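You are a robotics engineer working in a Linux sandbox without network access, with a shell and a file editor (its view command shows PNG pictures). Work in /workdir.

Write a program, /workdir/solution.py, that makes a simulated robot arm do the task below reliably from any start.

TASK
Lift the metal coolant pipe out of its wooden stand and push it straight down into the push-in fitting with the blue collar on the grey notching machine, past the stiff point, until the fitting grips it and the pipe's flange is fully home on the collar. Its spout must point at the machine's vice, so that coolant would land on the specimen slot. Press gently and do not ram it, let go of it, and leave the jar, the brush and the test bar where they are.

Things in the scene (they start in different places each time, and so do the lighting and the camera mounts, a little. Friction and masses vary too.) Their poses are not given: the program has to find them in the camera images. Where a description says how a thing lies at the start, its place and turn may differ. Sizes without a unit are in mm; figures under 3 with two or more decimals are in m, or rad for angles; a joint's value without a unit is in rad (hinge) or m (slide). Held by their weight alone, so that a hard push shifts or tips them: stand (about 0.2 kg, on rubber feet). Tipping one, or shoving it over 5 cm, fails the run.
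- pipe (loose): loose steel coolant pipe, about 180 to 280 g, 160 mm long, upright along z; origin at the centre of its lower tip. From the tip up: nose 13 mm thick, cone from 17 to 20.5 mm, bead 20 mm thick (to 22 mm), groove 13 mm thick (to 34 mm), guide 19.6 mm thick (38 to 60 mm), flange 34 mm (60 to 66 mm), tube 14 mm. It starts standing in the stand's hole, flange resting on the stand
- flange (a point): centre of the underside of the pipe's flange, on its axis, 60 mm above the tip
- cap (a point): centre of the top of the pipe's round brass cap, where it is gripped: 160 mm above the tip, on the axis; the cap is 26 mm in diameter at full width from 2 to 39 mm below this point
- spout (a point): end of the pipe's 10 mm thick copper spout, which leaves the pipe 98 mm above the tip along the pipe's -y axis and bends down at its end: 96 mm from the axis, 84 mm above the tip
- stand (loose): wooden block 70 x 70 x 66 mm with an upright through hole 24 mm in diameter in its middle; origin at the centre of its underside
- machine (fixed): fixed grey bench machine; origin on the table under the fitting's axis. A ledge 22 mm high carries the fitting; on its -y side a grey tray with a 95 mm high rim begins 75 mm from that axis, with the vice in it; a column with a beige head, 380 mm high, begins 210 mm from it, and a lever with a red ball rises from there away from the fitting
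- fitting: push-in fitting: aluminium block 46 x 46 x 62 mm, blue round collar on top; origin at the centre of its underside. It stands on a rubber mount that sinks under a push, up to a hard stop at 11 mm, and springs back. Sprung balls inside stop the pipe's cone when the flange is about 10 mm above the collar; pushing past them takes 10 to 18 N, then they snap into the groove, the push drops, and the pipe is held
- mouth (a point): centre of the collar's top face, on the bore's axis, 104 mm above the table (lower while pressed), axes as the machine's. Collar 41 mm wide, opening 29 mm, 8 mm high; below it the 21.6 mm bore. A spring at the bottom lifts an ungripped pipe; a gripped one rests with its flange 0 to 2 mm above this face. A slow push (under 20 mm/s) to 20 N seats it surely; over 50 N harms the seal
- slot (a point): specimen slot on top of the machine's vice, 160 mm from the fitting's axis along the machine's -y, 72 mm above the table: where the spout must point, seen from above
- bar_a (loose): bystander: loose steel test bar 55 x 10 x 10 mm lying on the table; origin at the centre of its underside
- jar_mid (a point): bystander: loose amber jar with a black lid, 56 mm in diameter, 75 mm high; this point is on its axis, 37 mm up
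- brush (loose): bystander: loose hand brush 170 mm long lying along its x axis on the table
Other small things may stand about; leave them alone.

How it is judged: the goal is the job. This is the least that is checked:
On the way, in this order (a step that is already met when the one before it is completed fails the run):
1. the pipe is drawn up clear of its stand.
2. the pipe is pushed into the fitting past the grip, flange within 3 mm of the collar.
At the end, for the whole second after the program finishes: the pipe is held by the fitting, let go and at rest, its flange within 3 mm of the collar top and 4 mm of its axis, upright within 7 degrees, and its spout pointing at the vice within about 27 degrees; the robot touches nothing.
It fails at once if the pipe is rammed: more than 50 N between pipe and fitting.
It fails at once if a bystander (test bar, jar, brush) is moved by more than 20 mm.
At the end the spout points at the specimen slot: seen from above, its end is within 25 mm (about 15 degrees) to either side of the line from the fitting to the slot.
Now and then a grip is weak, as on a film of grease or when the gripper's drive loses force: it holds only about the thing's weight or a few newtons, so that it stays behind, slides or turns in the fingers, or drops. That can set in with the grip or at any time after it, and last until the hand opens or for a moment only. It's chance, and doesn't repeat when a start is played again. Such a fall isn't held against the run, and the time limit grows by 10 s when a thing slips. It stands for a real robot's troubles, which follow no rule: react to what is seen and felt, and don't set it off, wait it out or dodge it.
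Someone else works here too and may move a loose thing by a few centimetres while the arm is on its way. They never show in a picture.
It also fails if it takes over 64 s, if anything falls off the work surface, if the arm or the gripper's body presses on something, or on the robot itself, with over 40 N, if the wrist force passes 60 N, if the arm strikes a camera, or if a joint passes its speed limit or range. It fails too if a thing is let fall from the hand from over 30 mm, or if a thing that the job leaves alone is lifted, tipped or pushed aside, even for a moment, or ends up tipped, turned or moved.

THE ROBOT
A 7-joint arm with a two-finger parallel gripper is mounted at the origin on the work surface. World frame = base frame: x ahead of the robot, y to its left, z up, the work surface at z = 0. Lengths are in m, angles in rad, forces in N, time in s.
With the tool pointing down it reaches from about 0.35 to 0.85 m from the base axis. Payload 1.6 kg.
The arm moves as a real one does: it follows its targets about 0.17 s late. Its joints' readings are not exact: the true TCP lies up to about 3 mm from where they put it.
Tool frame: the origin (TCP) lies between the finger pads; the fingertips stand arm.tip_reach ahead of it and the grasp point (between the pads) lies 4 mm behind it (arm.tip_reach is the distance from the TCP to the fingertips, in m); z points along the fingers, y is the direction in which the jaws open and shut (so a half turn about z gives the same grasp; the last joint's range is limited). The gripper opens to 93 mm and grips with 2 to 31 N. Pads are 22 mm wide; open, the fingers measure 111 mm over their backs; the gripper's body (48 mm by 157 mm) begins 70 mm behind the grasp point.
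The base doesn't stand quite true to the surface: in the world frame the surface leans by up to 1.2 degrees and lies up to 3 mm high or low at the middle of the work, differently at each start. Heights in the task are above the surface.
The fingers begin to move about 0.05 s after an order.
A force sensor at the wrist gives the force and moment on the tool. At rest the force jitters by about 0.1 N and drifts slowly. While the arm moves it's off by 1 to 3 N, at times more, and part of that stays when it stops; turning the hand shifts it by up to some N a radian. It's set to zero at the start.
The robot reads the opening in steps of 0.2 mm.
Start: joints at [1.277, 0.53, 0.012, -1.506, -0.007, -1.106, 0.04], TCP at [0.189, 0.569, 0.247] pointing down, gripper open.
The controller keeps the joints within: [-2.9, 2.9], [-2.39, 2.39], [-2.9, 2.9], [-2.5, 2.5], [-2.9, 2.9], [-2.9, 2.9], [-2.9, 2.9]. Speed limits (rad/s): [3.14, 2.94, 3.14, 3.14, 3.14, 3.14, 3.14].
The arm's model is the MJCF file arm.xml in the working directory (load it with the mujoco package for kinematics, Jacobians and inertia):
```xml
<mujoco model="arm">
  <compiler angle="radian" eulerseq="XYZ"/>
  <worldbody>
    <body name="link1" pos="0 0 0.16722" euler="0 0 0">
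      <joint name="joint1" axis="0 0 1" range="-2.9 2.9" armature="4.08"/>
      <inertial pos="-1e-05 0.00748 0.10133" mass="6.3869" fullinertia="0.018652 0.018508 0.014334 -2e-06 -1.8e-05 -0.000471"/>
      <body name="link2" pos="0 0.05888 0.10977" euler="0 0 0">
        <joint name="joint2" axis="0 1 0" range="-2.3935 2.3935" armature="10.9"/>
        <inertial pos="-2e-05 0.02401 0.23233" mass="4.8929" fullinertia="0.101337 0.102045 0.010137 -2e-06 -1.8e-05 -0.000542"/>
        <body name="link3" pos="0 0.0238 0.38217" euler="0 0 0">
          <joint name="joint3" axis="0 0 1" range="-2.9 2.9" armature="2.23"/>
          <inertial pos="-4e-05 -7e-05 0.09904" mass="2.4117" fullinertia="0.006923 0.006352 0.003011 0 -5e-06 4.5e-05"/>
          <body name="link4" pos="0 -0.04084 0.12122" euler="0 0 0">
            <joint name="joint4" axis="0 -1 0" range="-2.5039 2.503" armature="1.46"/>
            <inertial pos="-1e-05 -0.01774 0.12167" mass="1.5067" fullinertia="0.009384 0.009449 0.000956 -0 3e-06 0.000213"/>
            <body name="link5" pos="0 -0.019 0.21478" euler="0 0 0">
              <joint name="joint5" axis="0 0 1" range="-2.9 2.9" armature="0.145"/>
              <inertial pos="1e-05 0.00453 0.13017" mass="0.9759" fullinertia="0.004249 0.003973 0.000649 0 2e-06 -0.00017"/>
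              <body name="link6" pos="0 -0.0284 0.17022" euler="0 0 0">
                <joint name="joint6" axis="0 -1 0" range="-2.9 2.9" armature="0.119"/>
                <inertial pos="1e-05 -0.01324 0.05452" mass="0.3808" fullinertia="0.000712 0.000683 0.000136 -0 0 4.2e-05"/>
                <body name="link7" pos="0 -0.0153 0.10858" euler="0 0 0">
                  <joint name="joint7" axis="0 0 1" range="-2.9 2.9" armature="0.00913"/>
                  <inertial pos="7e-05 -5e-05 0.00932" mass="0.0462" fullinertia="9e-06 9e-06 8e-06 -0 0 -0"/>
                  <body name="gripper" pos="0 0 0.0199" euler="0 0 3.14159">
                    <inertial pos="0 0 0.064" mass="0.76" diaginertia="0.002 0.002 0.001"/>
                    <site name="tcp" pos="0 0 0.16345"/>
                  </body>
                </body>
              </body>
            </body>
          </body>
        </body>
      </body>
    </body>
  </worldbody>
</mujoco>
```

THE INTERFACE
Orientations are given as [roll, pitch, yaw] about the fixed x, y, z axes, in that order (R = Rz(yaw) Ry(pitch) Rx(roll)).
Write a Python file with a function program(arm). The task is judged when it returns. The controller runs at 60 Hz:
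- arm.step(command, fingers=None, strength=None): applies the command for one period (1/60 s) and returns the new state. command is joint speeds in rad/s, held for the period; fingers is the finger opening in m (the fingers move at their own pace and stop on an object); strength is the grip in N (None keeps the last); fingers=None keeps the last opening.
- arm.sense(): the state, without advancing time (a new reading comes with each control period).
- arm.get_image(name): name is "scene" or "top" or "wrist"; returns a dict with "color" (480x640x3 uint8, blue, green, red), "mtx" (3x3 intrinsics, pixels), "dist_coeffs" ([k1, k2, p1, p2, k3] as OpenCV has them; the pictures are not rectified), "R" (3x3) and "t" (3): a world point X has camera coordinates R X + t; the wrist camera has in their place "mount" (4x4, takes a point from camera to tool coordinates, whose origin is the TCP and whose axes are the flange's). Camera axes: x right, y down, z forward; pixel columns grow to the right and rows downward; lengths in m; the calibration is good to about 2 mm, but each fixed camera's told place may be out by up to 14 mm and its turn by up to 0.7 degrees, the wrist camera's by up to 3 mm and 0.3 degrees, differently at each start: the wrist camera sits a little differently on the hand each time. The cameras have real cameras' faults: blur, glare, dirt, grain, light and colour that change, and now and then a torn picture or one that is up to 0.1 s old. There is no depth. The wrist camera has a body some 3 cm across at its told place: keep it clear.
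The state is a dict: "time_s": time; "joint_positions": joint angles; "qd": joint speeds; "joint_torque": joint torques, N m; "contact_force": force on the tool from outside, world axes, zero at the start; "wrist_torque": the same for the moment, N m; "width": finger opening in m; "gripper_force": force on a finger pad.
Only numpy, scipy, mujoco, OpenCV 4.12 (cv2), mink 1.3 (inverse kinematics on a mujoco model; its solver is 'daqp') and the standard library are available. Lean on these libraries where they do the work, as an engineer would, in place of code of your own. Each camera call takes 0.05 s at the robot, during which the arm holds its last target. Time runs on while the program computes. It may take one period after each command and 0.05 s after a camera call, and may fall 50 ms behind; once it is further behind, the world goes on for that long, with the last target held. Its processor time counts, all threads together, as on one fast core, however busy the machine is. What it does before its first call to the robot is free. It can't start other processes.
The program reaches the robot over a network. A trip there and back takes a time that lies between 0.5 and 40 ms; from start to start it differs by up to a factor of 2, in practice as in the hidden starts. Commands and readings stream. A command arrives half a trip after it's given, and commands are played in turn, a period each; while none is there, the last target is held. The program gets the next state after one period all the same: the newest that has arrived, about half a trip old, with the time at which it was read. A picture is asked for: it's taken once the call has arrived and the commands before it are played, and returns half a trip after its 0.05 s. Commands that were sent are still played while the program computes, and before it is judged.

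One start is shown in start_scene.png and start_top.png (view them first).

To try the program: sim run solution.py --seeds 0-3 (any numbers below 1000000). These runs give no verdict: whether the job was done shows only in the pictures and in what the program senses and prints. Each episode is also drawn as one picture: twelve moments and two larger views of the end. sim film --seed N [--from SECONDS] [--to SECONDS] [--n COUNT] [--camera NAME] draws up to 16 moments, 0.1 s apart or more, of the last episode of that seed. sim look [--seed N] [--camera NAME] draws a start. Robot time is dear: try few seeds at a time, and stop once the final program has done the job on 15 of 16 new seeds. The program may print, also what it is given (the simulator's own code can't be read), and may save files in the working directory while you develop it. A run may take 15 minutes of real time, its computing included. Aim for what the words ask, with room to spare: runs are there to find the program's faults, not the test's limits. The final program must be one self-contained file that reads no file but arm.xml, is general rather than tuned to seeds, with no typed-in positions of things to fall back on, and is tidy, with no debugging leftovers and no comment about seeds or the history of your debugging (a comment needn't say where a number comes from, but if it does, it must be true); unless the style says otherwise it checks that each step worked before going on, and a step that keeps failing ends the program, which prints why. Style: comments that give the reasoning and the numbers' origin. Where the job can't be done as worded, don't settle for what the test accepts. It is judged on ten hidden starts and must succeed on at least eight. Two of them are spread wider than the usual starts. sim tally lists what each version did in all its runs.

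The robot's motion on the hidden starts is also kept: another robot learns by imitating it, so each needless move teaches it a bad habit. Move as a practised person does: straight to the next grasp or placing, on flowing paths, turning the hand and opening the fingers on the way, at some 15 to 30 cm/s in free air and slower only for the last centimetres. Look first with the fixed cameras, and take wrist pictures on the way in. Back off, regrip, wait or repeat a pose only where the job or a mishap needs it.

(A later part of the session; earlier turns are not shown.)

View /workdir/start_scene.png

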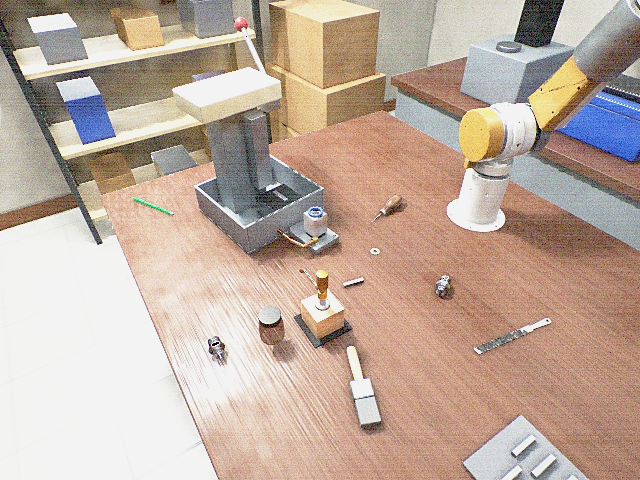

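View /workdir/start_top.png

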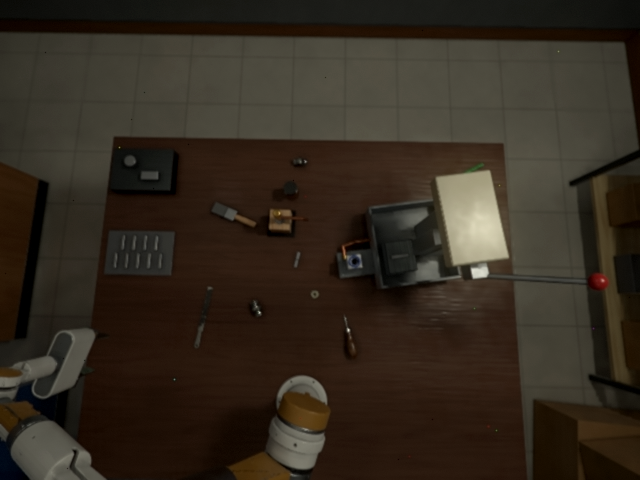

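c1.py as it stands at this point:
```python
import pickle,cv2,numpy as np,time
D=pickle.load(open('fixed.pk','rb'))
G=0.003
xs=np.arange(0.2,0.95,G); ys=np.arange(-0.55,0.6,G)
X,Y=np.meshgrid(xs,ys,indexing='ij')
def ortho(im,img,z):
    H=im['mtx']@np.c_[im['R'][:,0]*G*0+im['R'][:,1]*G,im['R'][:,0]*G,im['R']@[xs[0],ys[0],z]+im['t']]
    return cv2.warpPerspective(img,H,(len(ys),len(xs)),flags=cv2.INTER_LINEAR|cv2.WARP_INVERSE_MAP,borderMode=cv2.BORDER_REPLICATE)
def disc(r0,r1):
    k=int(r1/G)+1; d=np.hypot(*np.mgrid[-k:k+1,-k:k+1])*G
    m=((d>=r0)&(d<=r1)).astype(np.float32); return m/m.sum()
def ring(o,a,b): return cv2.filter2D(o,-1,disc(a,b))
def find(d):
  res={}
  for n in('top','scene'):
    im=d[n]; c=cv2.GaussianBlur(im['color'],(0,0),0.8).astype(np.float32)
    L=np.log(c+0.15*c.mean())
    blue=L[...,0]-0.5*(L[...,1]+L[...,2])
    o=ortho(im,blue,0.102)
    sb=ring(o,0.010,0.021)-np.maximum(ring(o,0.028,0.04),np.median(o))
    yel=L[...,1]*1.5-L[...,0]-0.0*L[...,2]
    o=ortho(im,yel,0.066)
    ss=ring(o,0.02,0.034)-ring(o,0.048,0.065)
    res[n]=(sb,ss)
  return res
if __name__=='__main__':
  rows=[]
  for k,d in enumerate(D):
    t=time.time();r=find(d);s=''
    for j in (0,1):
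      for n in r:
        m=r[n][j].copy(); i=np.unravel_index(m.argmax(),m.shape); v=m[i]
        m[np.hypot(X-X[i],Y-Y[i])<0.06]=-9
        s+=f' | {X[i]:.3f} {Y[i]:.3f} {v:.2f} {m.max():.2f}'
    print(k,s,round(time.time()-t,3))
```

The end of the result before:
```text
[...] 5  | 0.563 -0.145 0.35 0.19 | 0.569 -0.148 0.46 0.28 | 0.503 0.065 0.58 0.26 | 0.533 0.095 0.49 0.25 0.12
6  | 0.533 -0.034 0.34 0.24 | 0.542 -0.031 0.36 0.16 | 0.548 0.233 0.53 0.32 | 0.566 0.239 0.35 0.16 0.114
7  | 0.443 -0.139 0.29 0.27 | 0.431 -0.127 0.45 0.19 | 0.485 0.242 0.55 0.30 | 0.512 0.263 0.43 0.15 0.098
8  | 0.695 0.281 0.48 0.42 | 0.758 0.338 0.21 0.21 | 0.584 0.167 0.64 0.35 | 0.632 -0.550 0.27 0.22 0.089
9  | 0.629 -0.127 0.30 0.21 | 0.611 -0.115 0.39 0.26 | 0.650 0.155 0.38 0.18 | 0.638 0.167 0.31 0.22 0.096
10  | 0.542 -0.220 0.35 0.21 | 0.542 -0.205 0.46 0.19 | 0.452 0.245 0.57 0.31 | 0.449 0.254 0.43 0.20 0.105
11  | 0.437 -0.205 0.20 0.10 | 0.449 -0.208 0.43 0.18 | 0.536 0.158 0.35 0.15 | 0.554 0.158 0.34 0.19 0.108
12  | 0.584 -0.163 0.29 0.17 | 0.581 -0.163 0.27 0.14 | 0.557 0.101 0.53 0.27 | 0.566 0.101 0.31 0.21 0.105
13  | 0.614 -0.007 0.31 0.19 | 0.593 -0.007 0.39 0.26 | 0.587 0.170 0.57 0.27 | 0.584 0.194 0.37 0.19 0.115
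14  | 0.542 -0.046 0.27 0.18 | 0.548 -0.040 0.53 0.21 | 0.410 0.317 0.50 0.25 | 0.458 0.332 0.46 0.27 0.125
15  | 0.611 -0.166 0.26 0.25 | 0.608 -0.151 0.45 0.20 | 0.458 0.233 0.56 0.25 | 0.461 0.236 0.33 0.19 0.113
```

```bash
cd /workdir; cat > survey.py <<'E'
import numpy as np, cv2, pickle, os, time, mujoco, mink
from scipy.spatial.transform import Rotation as Rot
M=mujoco.MjModel.from_xml_path('arm.xml'); Dt=mujoco.MjData(M)
def fk(q):
    Dt.qpos[:]=q; mujoco.mj_kinematics(M,Dt); T=np.eye(4); T[:3,:3]=Dt.site_xmat[0].reshape(3,3); T[:3,3]=Dt.site_xpos[0]; return T
exec(open('c1.py').read().split("if __name__")[0].replace("D=pickle.load(open('fixed.pk','rb'))",""))
def down(yaw): return Rot.from_euler('xyz',[np.pi,0,yaw]).as_matrix()
def program(arm):
    s=arm.sense(); d={n:arm.get_image(n) for n in('scene','top')}
    r=find(d); P=[]
    for j in (0,1):
        m=sum(cv2.dilate(r[n][j],np.ones((11,11))) for n in r); m=cv2.GaussianBlur(m,(0,0),3); i=np.unravel_index(m.argmax(),m.shape); P.append(np.array([X[i],Y[i]]))
    cfg=mink.Configuration(M); cfg.update(s['joint_positions'])
    task=mink.FrameTask('tcp','site',1.0,0.5,lm_damping=1e-3); post=mink.PostureTask(M,cost=[0,0,0.02,0,0,0,0]); post.set_target(np.zeros(7))
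    T=fk(s['joint_positions']); print(np.round(T,3))
    cur=np.r_[T[:3,3],np.arctan2(T[1,0],T[0,0])]
    log=[];pics=[]
    def step(p):
        task.set_target(mink.SE3.from_rotation_and_translation(mink.SO3.from_matrix(down(p[3])),p[:3]))
        v=mink.solve_ik(cfg,[task,post],1/60,'daqp',damping=1e-6); v=np.clip(v,-2,2); cfg.integrate_inplace(v,1/60)
        s=arm.step(v); log.append((s,p.copy(),cfg.q.copy())); return s
    def snap(tag):
        a=arm.sense(); im=arm.get_image('wrist'); b=arm.sense(); pics.append(dict(im=im,T=fk(b['joint_positions']),t0=a['time_s'],t1=b['time_s'],tag=tag))
    def move(p,dur,every=0):
        nonlocal cur
        n=int(dur*60);p=np.array(p)
        for k in range(1,n+1):
            u=k/n; step(cur+(p-cur)*u**3*(10-15*u+6*u*u))
            if every and k%every==0: snap('mv')
        cur=p
        for k in range(35): step(p)
        snap('still')
    move([*P[1],0.27,0],2.5,15); move([*P[1],0.21,0],0.8); move([*P[1]+[-0.02,0],0.2,0.0],0.6)
    move([*P[0],0.28,0],1.5,15); move([*P[0]+[-0.06,0],0.2,0],1.0);move([*P[0]+[0,0.03],0.27,-1.2],1.5)
    pickle.dump(dict(d=d,log=log,pics=pics,P=P),open(f'd/s_{P[0][0]:.3f}_{P[0][1]:.3f}.pk','wb'))
    print(P)
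E
sim run survey.py --seeds 2-3; ls d/s_*
```

```text
seed 2: ran (13.92 s)
  peaks (forces smoothed over 0.04 s; joint_speed as a share of its limit): {'wrist_N': 1.42, 'joint_speed': 0.49}
  printed:
    [[ 0.315  0.949 -0.     0.189]
     [ 0.949 -0.315 -0.001  0.569]
     [-0.001 -0.    -1.     0.246]
     [ 0.     0.     0.     1.   ]]
    [array([ 0.611, -0.079]), array([0.458, 0.329])]
seed 3: ran (13.92 s)
  peaks (forces smoothed over 0.04 s; joint_speed as a share of its limit): {'wrist_N': 0.99, 'joint_speed': 0.48}
  printed:
    [[ 0.315  0.949 -0.     0.189]
     [ 0.949 -0.315 -0.001  0.569]
     [-0.001 -0.    -1.     0.246]
     [ 0.     0.     0.     1.   ]]
    [array([ 0.542, -0.028]), array([0.515, 0.158])]
seed 2 drawn, picture: /workdir/pics/film_20_2.png
seed 3 drawn, picture: /workdir/pics/film_20_3.png
2 run
d/s_0.542_-0.028.pk
d/s_0.611_-0.079.pk
```

```bash
cd /workdir; cat > v.py <<'E'
import pickle,cv2,numpy as np,sys
S=pickle.load(open(sys.argv[1],'rb'))
st=[p for p in S['pics'] if p['tag']=='still']; mv=[p for p in S['pics'] if p['tag']=='mv']
cv2.imwrite(sys.argv[2],np.vstack([np.hstack([p['im']['color'] for p in st[i:i+3]]) for i in (0,3)]+[np.hstack([p['im']['color'] for p in (mv[5],mv[7],mv[12])])]))
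print([(round(p['t0'],3),round(p['t1'],3)) for p in S['pics'][:6]])
print([round(l[0]['time_s'],3) for l in S['log'][10:22]])
E
python v.py d/s_0.542_-0.028.pk z1.png; python v.py d/s_0.611_-0.079.pk z2.png
```

View /workdir/z1.png

View /workdir/z2.png

View /workdir/pics/film_20_3.png

```text
[(0.35, 0.4), (0.65, 0.708), (0.958, 1.008), (1.258, 1.308), (1.558, 1.608), (1.858, 1.908)]
[0.283, 0.3, 0.317, 0.333, 0.35, 0.417, 0.433, 0.45, 0.467, 0.483, 0.5, 0.517]
[(0.35, 0.4), (0.65, 0.7), (0.95, 1.008), (1.258, 1.308), (1.558, 1.608), (1.858, 1.908)]
[0.283, 0.3, 0.317, 0.333, 0.35, 0.417, 0.433, 0.45, 0.467, 0.483, 0.5, 0.517]
```

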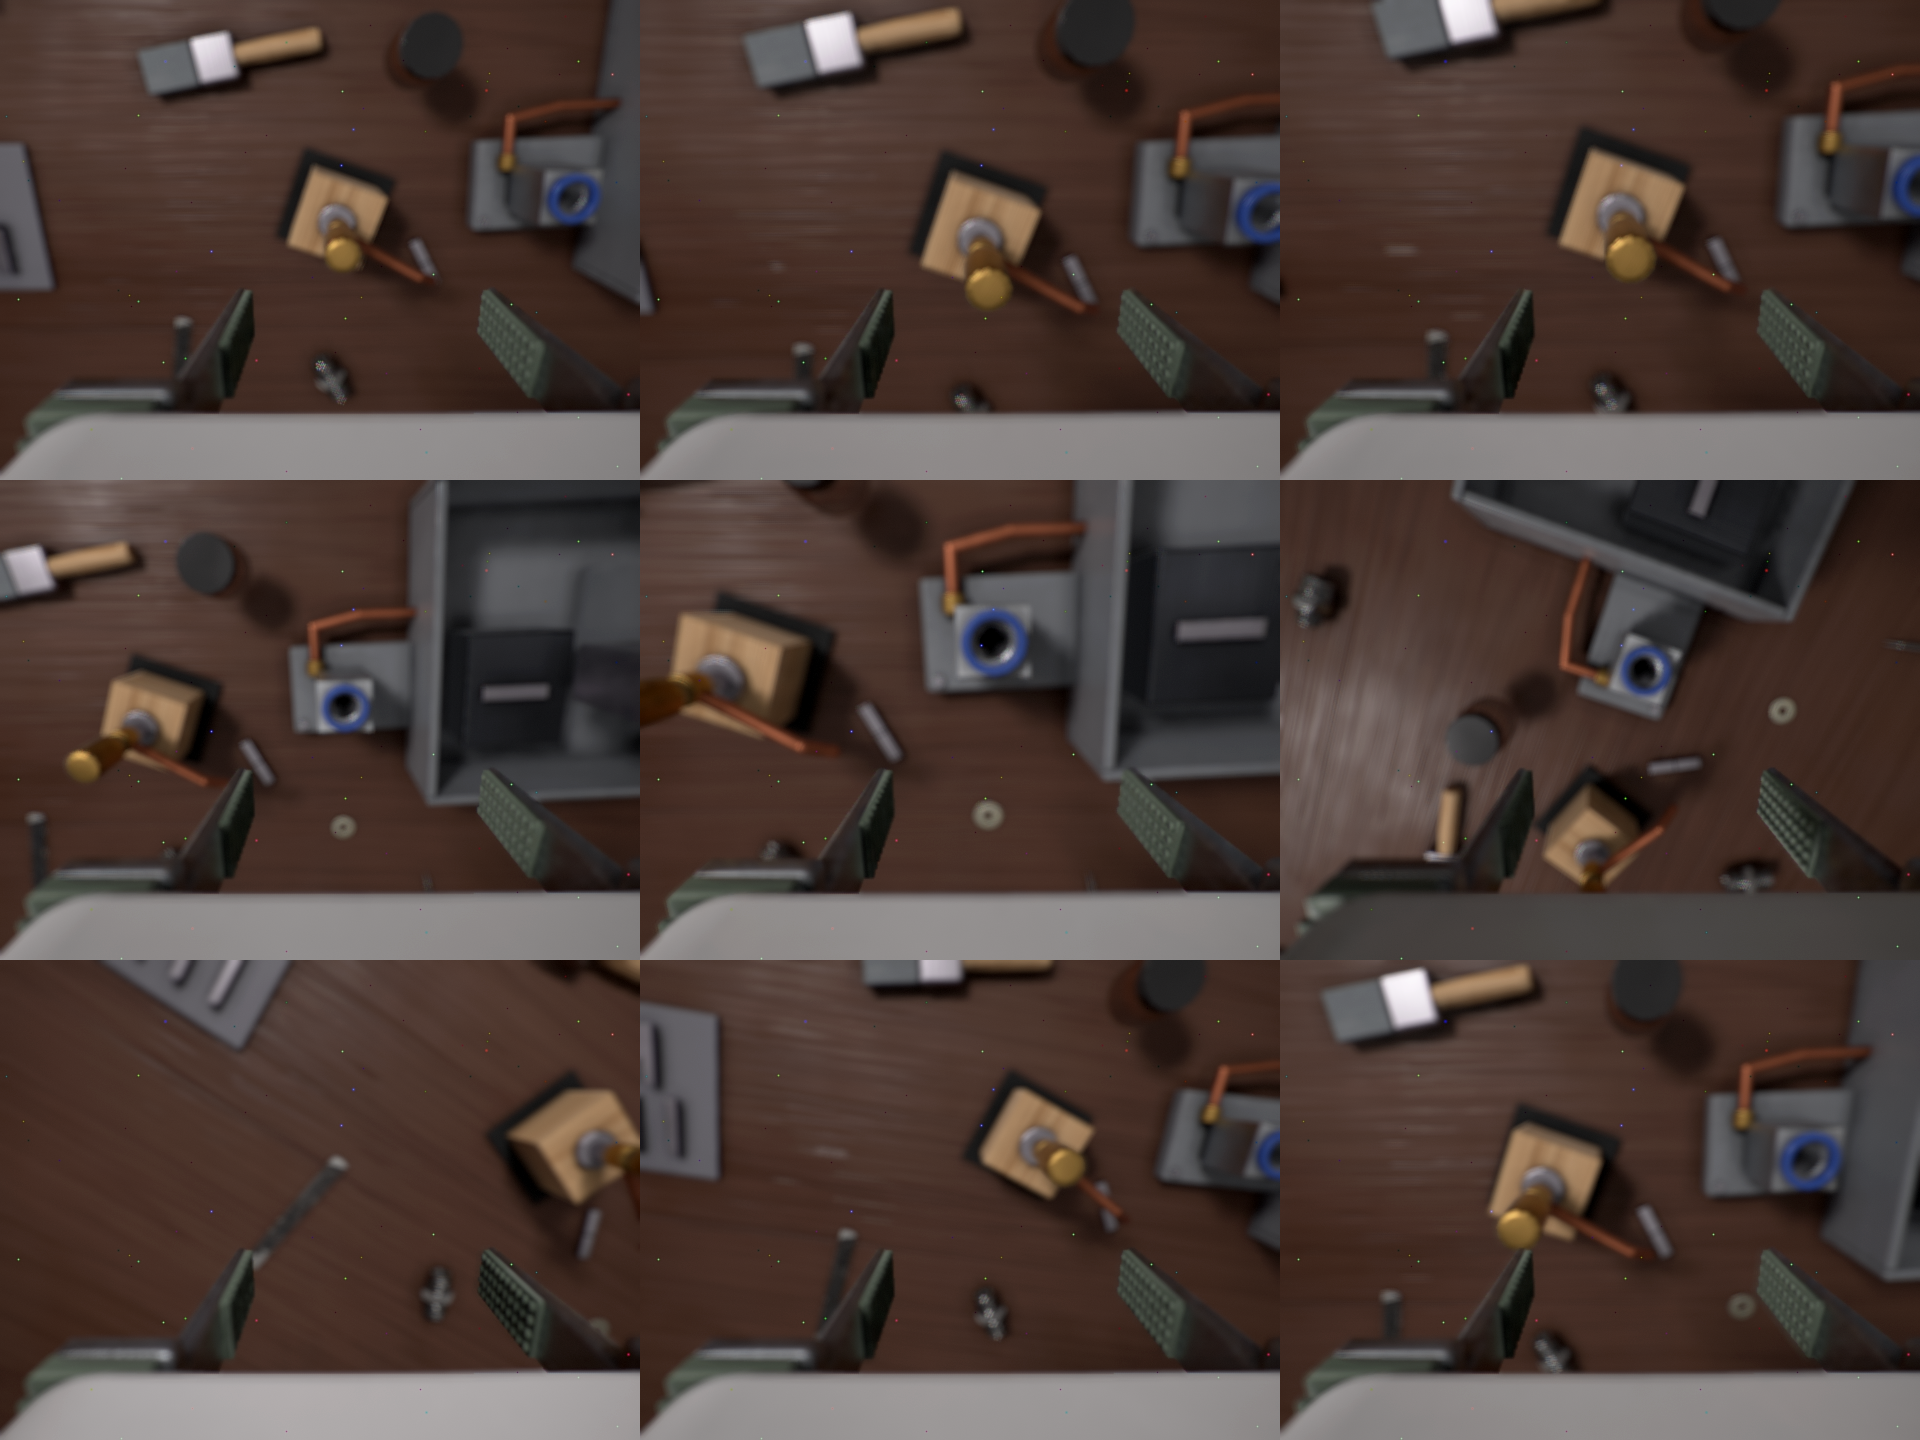

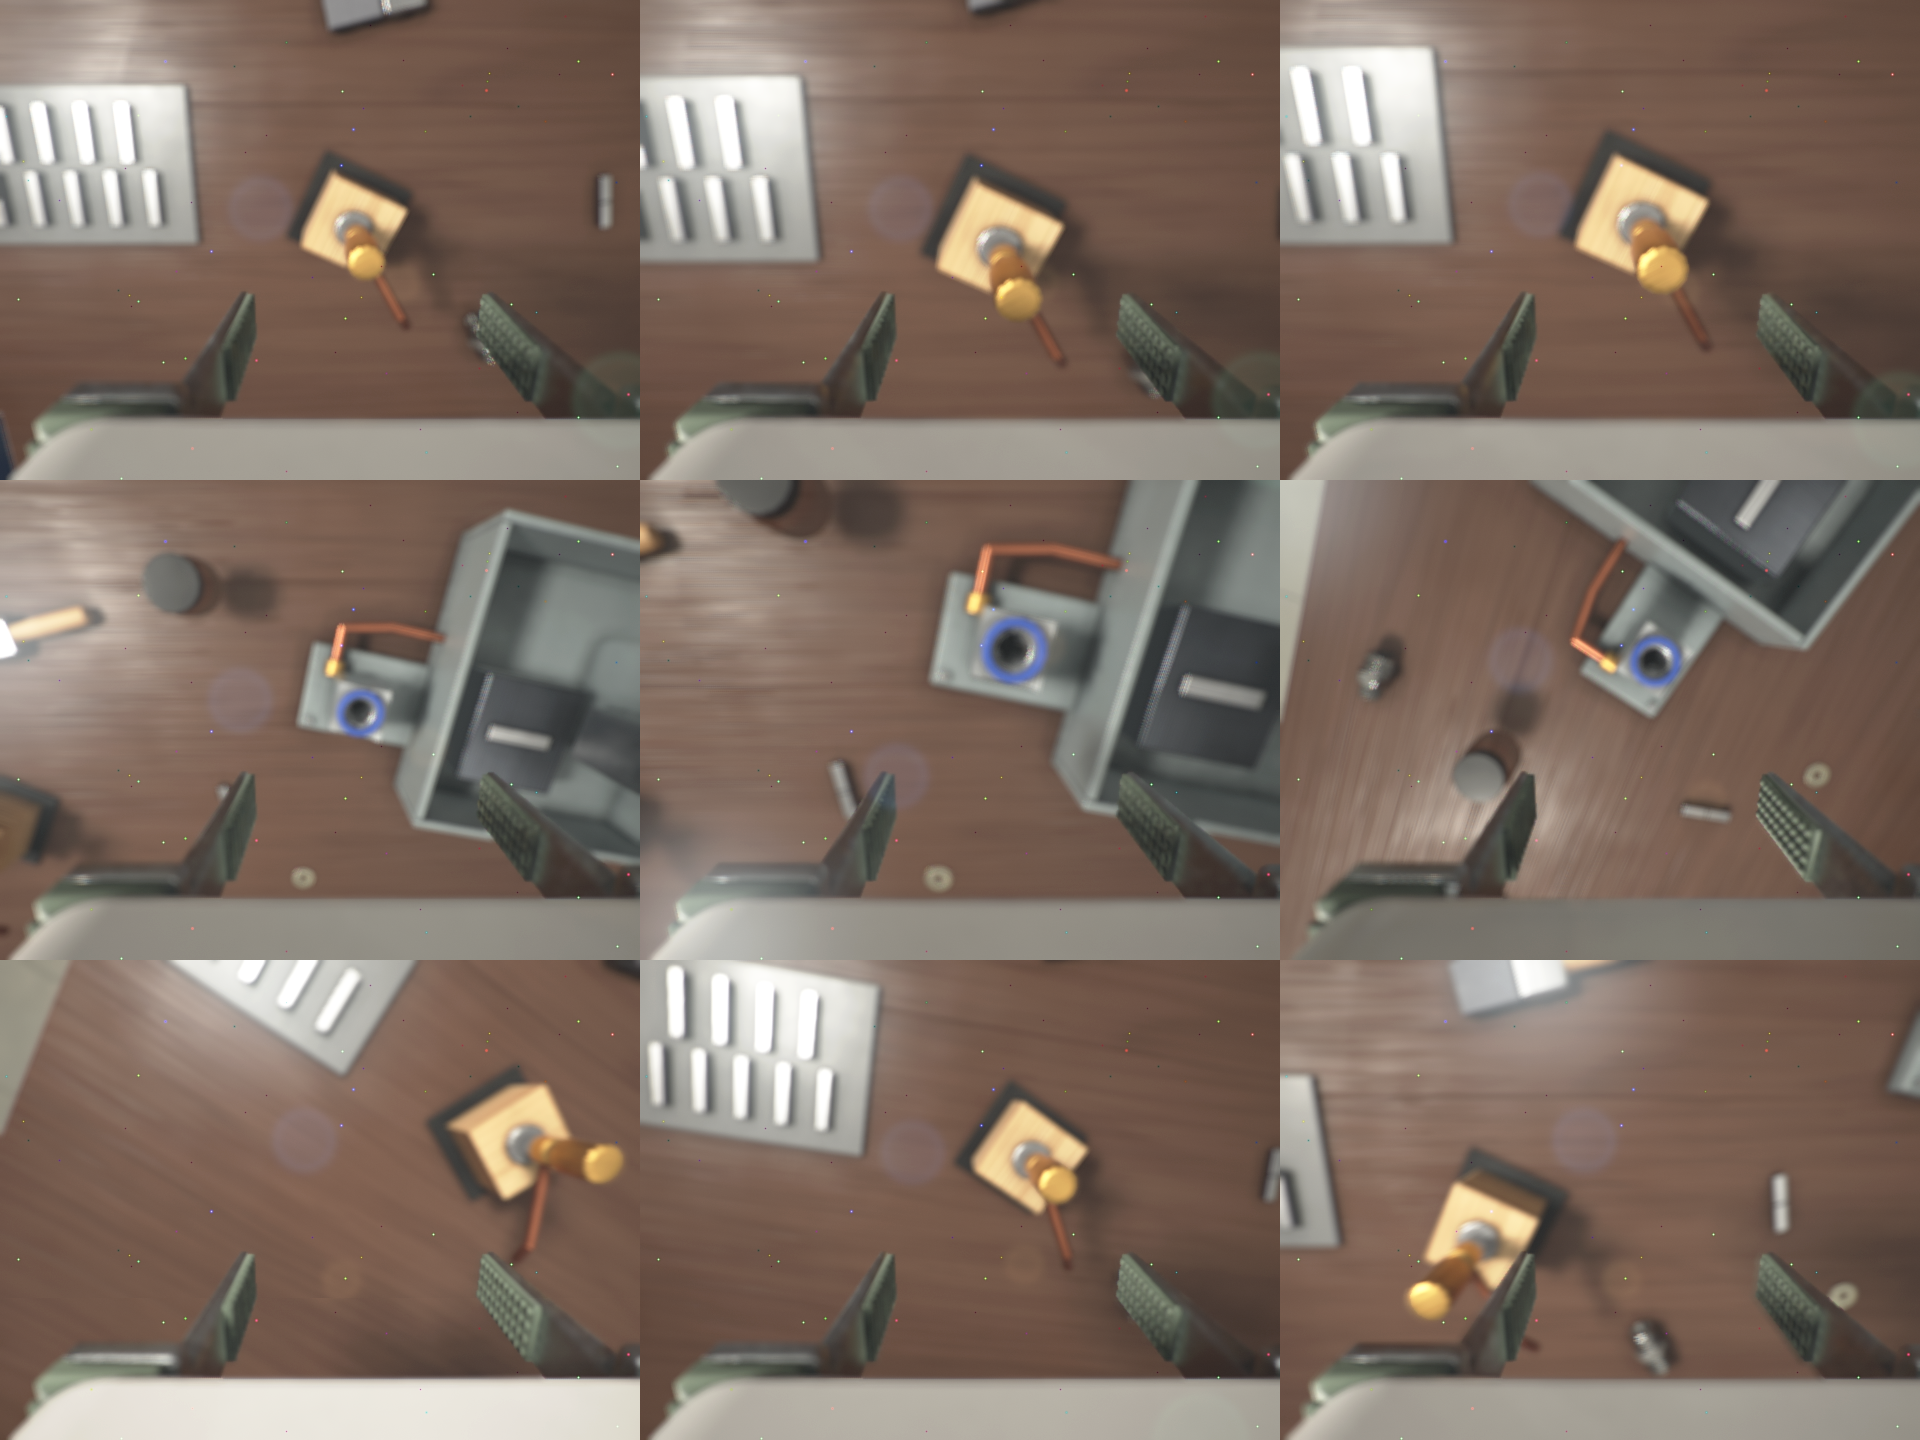

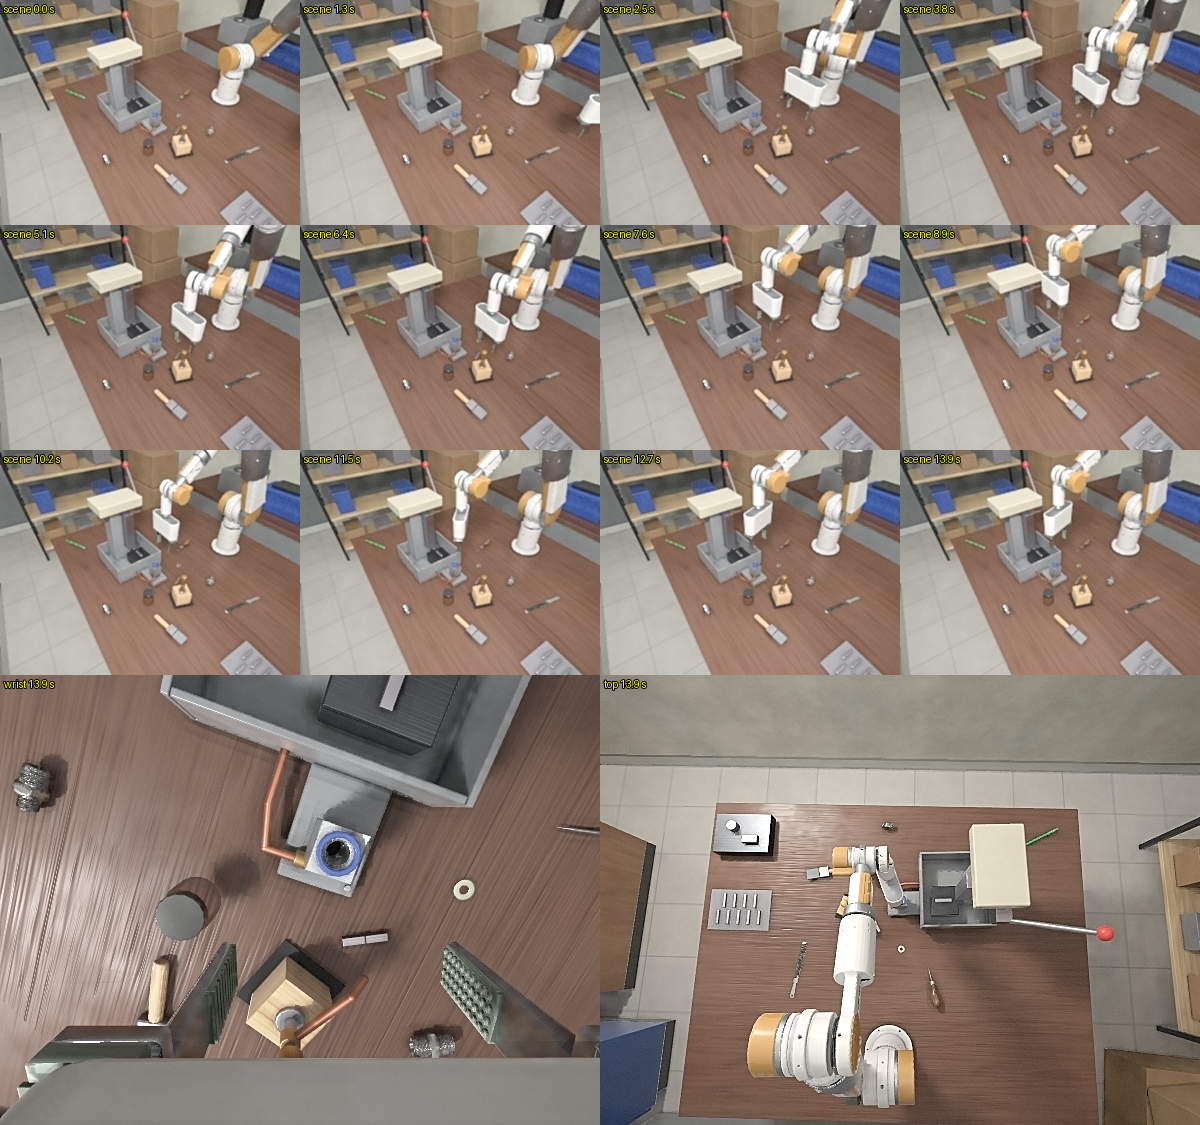

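```bash
cd /workdir; cat > o.py <<'E'
import pickle,cv2,numpy as np,sys
from scipy.spatial.transform import Rotation as Rot
def cam(p):
    im=p['im']; T=np.linalg.inv(p['T']@im['mount']); return dict(im,R=T[:3,:3],t=T[:3,3])
def ortho(c,o,yaw,z,ext,res):
    xs=np.arange(ext[0],ext[1],res); ys=np.arange(ext[2],ext[3],res)
    X,Y=np.meshgrid(xs,ys,indexing='ij'); P=np.c_[X.ravel(),Y.ravel(),np.full(X.size,z)]@Rot.from_euler('z',yaw).as_matrix().T+[o[0],o[1],0]
    uv=cv2.projectPoints(P,cv2.Rodrigues(c['R'])[0],c['t'],c['mtx'],np.array(c['dist_coeffs']))[0].reshape(*X.shape,2).astype(np.float32)
    im=cv2.remap(c['color'],uv,None,cv2.INTER_CUBIC); im=cv2.convertScaleAbs(im,alpha=110/im.mean())
    for i,x in enumerate(xs):
        if abs(x/0.02-round(x/0.02))<res/0.04*0.9: im[i,::4]=(0,255,0); cv2.putText(im,str(round(x*1000)),(0,i),0,0.35,(255,255,255))
    for i,x in enumerate(ys):
        if abs(x/0.02-round(x/0.02))<res/0.04*0.9: im[::4,i]=(0,255,0); cv2.putText(im,str(round(x*1000)),(i,10),0,0.3,(255,255,255))
    return im
if __name__=='__main__':
  S=pickle.load(open('d/s_0.542_-0.028.pk','rb')); st=[p for p in S['pics'] if p['tag']=='still']
  c=cam(st[3])
  def back(c,uv,z):
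    n=cv2.undistortPoints(np.array([[uv]],float),c['mtx'],np.array(c['dist_coeffs']))[0,0]; d=c['R'].T@[*n,1]; o=-c['R'].T@c['t']; return o+d*(z-o[2])/d[2]
  o=back(c,(345,226),0.104); s=back(c,(516,212),0.072); print(o,s,np.linalg.norm((s-o)[:2])); yaw=np.arctan2((s-o)[0],-(s-o)[1]);print(yaw)
  ims=[ortho(c,o,yaw,z,(-0.12,0.2,-0.26,0.08),0.0005) for z in (0.095,0.072,0.022,0.084)]
  cv2.imwrite('z1.png',np.vstack([np.hstack(ims[:2]),np.hstack(ims[2:])]))
  c=cam(st[1]); o=back(c,(340,240),0.072); print(o)
  ims=[ortho(c,o,-0.33,z,(-0.1,0.1,-0.11,0.08),0.0004) for z in (0.003,0.066,0.104,0.166)]
  c=S['d']['top'];o=[0.545,-0.03]
  ims2=[ortho(c,o,yaw,z,(-0.16,0.24,-0.5,0.12),0.0013) for z in (0.095,0.38)]
  cv2.imwrite('z2.png',np.vstack([np.hstack(ims[:2]),np.hstack(ims[2:])]));cv2.imwrite('z3.png',np.hstack(ims2))
  import mujoco
  M=mujoco.MjModel.from_xml_path('arm.xml'); Dt=mujoco.MjData(M)
  def fk(q):
    Dt.qpos[:]=q; mujoco.mj_kinematics(M,Dt); return Dt.site_xpos[0].copy()
  np.set_printoptions(precision=2,suppress=True,linewidth=200)
  for s,p,q in S['log'][::12]: print(round(s['time_s'],2),p*1000,(fk(s['joint_positions'])-p[:3])*1000,s['contact_force'],s['wrist_torque'])
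E
python o.py
```

View /workdir/z1.png

View /workdir/z2.png

View /workdir/z3.png

```text
[ 0.53859577 -0.02831339  0.104     ] [ 0.54449364 -0.18670346  0.072     ] 0.15849983916285998
0.03721918325378781
[0.50985671 0.1637115  0.072     ]
0.12 [ 189.07  569.13  245.86 1249.97] [0. 0. 0.] [-0.12 -0.01 -0.05] [ 0.   -0.   -0.01]
0.32 [ 190.93  566.79  245.99 1242.86] [-1.32  1.68  0.17] [-0.35  0.34 -0.31] [ 0.    0.01 -0.  ]
0.57 [ 200.64  554.54  246.71 1205.61] [-8.43 10.77 -0.33] [-0.46  0.55  0.27] [ 0.01  0.02 -0.01]
0.82 [ 221.67  528.    248.27 1124.94] [-14.32  18.57  -0.08] [ 0.2   1.42 -1.58] [-0.    0.03 -0.  ]
1.07 [254.29 486.86 250.69 999.86] [-19.63  25.14  -0.86] [ 0.07 -0.18 -1.81] [-0.05  0.01  0.  ]
1.32 [296.31 433.86 253.8  838.7 ] [-23.    30.31  -1.07] [ 0.7  -0.96  0.36] [-0.03 -0.02 -0.01]
1.52 [343.89 373.84 257.33 656.22] [-35.98  46.96  -1.5 ] [-1.38 -1.54 -0.87] [ 0.02  0.04 -0.  ]
1.77 [392.3  312.78 260.91 470.58] [-34.67  44.85  -1.18] [ 0.38 -0.09  0.26] [ 0.02  0.03 -0.  ]
2.02 [436.66 256.82 264.2  300.45] [-29.22  36.63  -1.52] [-1.59  0.52  0.32] [-0.02  0.03  0.  ]
2.27 [472.75 211.3  266.87 162.04] [-20.92  25.95  -0.28] [ 2.17 -0.15 -0.72] [-0.06 -0.03 -0.01]
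2.52 [497.75 179.76 268.72  66.16] [-13.49  15.79   0.18] [-0.91 -1.29  0.23] [-0.03 -0.04  0.01]
2.73 [511.03 163.01 269.71  15.24] [-10.21  11.88   0.08] [ 0.9  -0.41 -0.53] [-0.01  0.   -0.  ]
2.98 [514.89 158.14 269.99   0.44] [-2.53  3.27  0.26] [ 0.12 -0.4  -0.85] [-0.01  0.02 -0.  ]
3.23 [515. 158. 270.   0.] [-0.11  0.56  0.7 ] [ 0.07 -0.78 -0.45] [-0.01  0.   -0.  ]
3.43 [515. 158. 270.   0.] [0.1 0.3 0.7] [-0.21 -0.6  -0.41] [-0.   -0.    0.01]
3.63 [515. 158. 270.   0.] [0.21 0.14 0.64] [ 0.   -0.64 -0.6 ] [-0.   -0.   -0.01]
3.88 [515.   158.   267.87   0.  ] [0.24 0.12 2.73] [-0.14 -0.5  -0.49] [-0.01  0.01  0.  ]
4.08 [515.  158.  249.2   0. ] [ 1.35  0.51 16.86] [-0.39 -0.18  0.53] [0.   0.01 0.01]
4.28 [515.   158.   222.59   0.  ] [ 0.45  0.19 21.28] [ 0.75 -0.54 -0.19] [-0.01  0.   -0.01]
4.48 [515.   158.   210.31   0.  ] [-0.21 -0.04  9.09] [-0.13  0.17 -0.26] [-0.    0.01 -0.01]
4.68 [515. 158. 210.   0.] [0.17 0.1  1.27] [-0.03 -0.19 -0.47] [-0.    0.01 -0.  ]
4.88 [515. 158. 210.   0.] [0.54 0.22 1.  ] [-0.31  0.   -0.24] [ 0.    0.01 -0.01]
5.08 [515. 158. 210.   0.] [0.43 0.18 0.87] [-0.21 -0.23 -0.36] [-0.01  0.01  0.  ]
5.33 [512.93 158.   208.96   0.  ] [2.41 0.16 1.8 ] [-0.02  0.03 -0.27] [-0.02 -0.   -0.  ]
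5.53 [501.93 158.   203.47   0.  ] [ 9.32 -0.65  4.22] [ 0.39 -0.15 -0.65] [-0.01 -0.02  0.  ]
5.73 [495.1  158.   200.05   0.  ] [ 5.09 -0.34  3.02] [-0.2  -0.34  0.43] [-0.    0.01  0.01]
5.93 [495. 158. 200.   0.] [0.79 0.13 1.1 ] [ 0.05 -0.12 -0.55] [-0.01  0.02  0.  ]
6.13 [495. 158. 200.   0.] [0.61 0.16 0.76] [ 0.14 -0.29 -0.54] [-0.01 -0.01 -0.01]
6.33 [495. 158. 200.   0.] [0.44 0.13 0.65] [ 0.12 -0.28 -0.51] [0.   0.01 0.  ]
6.58 [495.54 155.85 200.92   0.  ] [-0.16  2.29 -0.31] [ 0.15 -0.19 -0.36] [-0.    0.01  0.01]
6.83 [499.59 139.82 207.82   0.  ] [-3.67 12.54 -5.38] [-0.68  0.08 -1.03] [ 0.03  0.02 -0.01]
7.08 [508.15 105.96 222.38   0.  ] [-4.88 21.18 -8.45] [ 0.92 -0.6  -0.27] [-0.02 -0.   -0.  ]
7.34 [519.48  61.13 241.67   0.  ] [-5.43 23.32 -9.41] [-0.16 -1.86  0.17] [-0.04 -0.02 -0.  ]
7.54 [530.54  17.36 260.49   0.  ] [ -8.22  32.9  -13.57] [ 0.93 -0.44 -1.05] [ 0.02  0.01 -0.02]
7.79 [538.41 -13.79 273.89   0.  ] [-5.26 21.47 -8.69] [-0.98 -1.53 -0.1 ] [-0.01  0.01  0.01]
8.04 [541.71 -26.86 279.51   0.  ] [-1.41  7.49 -2.25] [-0.11 -0.64 -0.16] [-0.03 -0.01 -0.02]
8.29 [542. -28. 280.   0.] [-0.01  0.72  0.23] [-0.12 -0.33 -0.31] [-0.02  0.01 -0.02]
8.49 [542. -28. 280.   0.] [0.08 0.18 0.53] [-0.05 -0.54 -0.74] [-0.01  0.01 -0.  ]
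8.69 [542. -28. 280.   0.] [0.2  0.09 0.63] [-0.01 -0.3  -0.67] [-0.    0.01 -0.  ]
8.94 [541.69 -28.   279.59   0.  ] [ 0.54 -0.04  1.06] [-0.02 -0.25 -0.69] [-0.01  0.02 -0.01]
9.14 [533.5  -28.   268.66   0.  ] [ 8.32 -0.08 10.15] [ 0.69 -0.62 -0.13] [-0.01 -0.01 -0.  ]
9.34 [513.87 -28.   242.5    0.  ] [16.33 -0.08 20.92] [-0.65 -0.72  0.47] [-0.01  0.   -0.01]
9.54 [493.15 -28.   214.87   0.  ] [16.79 -0.06 22.23] [ 0.45 -0.9   0.52] [-0.  0. -0.]
9.74 [482.79 -28.   201.06   0.  ] [ 7.83 -0.03 11.33] [ 0.47 -1.    0.18] [-0.01  0.03 -0.01]
9.94 [482. -28. 200.   0.] [ 1.3  -0.04  2.47] [-0.24 -0.7   0.02] [-0.    0.01 -0.  ]
10.14 [482. -28. 200.   0.] [ 0.97 -0.05  1.09] [-0.19 -0.18 -0.19] [ 0.02 -0.01 -0.  ]
10.34 [482. -28. 200.   0.] [ 0.6  -0.04  0.73] [-0.12 -0.52 -0.36] [-0.01 -0.   -0.  ]
10.59 [482.16 -27.92 200.19  -3.21] [ 0.28 -0.12  0.41] [-0.22 -0.33 -0.34] [-0.01 -0.    0.01]
10.79 [485.48 -26.26 204.05 -69.5 ] [-3.3  -1.78 -3.23] [-0.66 -0.13 -0.75] [-0.    0.01  0.  ]
10.99 [ 494.59  -21.7   214.69 -251.85] [-7.86 -4.56 -8.51] [ 0.45 -0.85 -0.56] [0.   0.03 0.  ]
11.19 [ 508.26  -14.87  230.64 -525.22] [-11.47  -6.44 -12.77] [ 0.06  0.61 -1.07] [ 0.  0. -0.]
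11.39 [ 522.95   -7.52  247.78 -819.07] [-12.09  -6.87 -13.71] [-0.06 -0.6  -1.24] [-0.02 -0.01 -0.  ]
11.59 [  534.69    -1.66   261.47 -1053.76] [ -9.51  -5.67 -10.94] [-0.26 -0.41 -0.57] [-0.    0.   -0.01]
11.79 [  540.85     1.42   268.65 -1176.94] [-4.91 -3.36 -5.76] [-1.39 -0.18 -0.91] [-0.   -0.01 -0.01]
11.99 [  542.     2.   270. -1200.] [-0.96 -1.35 -1.15] [ 0.08 -0.05 -1.  ] [-0.01 -0.01 -0.01]
12.19 [  542.     2.   270. -1200.] [-0.12 -0.51  0.19] [-0.21 -0.67 -0.45] [-0.01 -0.01  0.  ]
12.39 [  542.     2.   270. -1200.] [ 0.11 -0.13  0.5 ] [-0.2  -0.47 -0.5 ] [-0.    0.01 -0.01]
```

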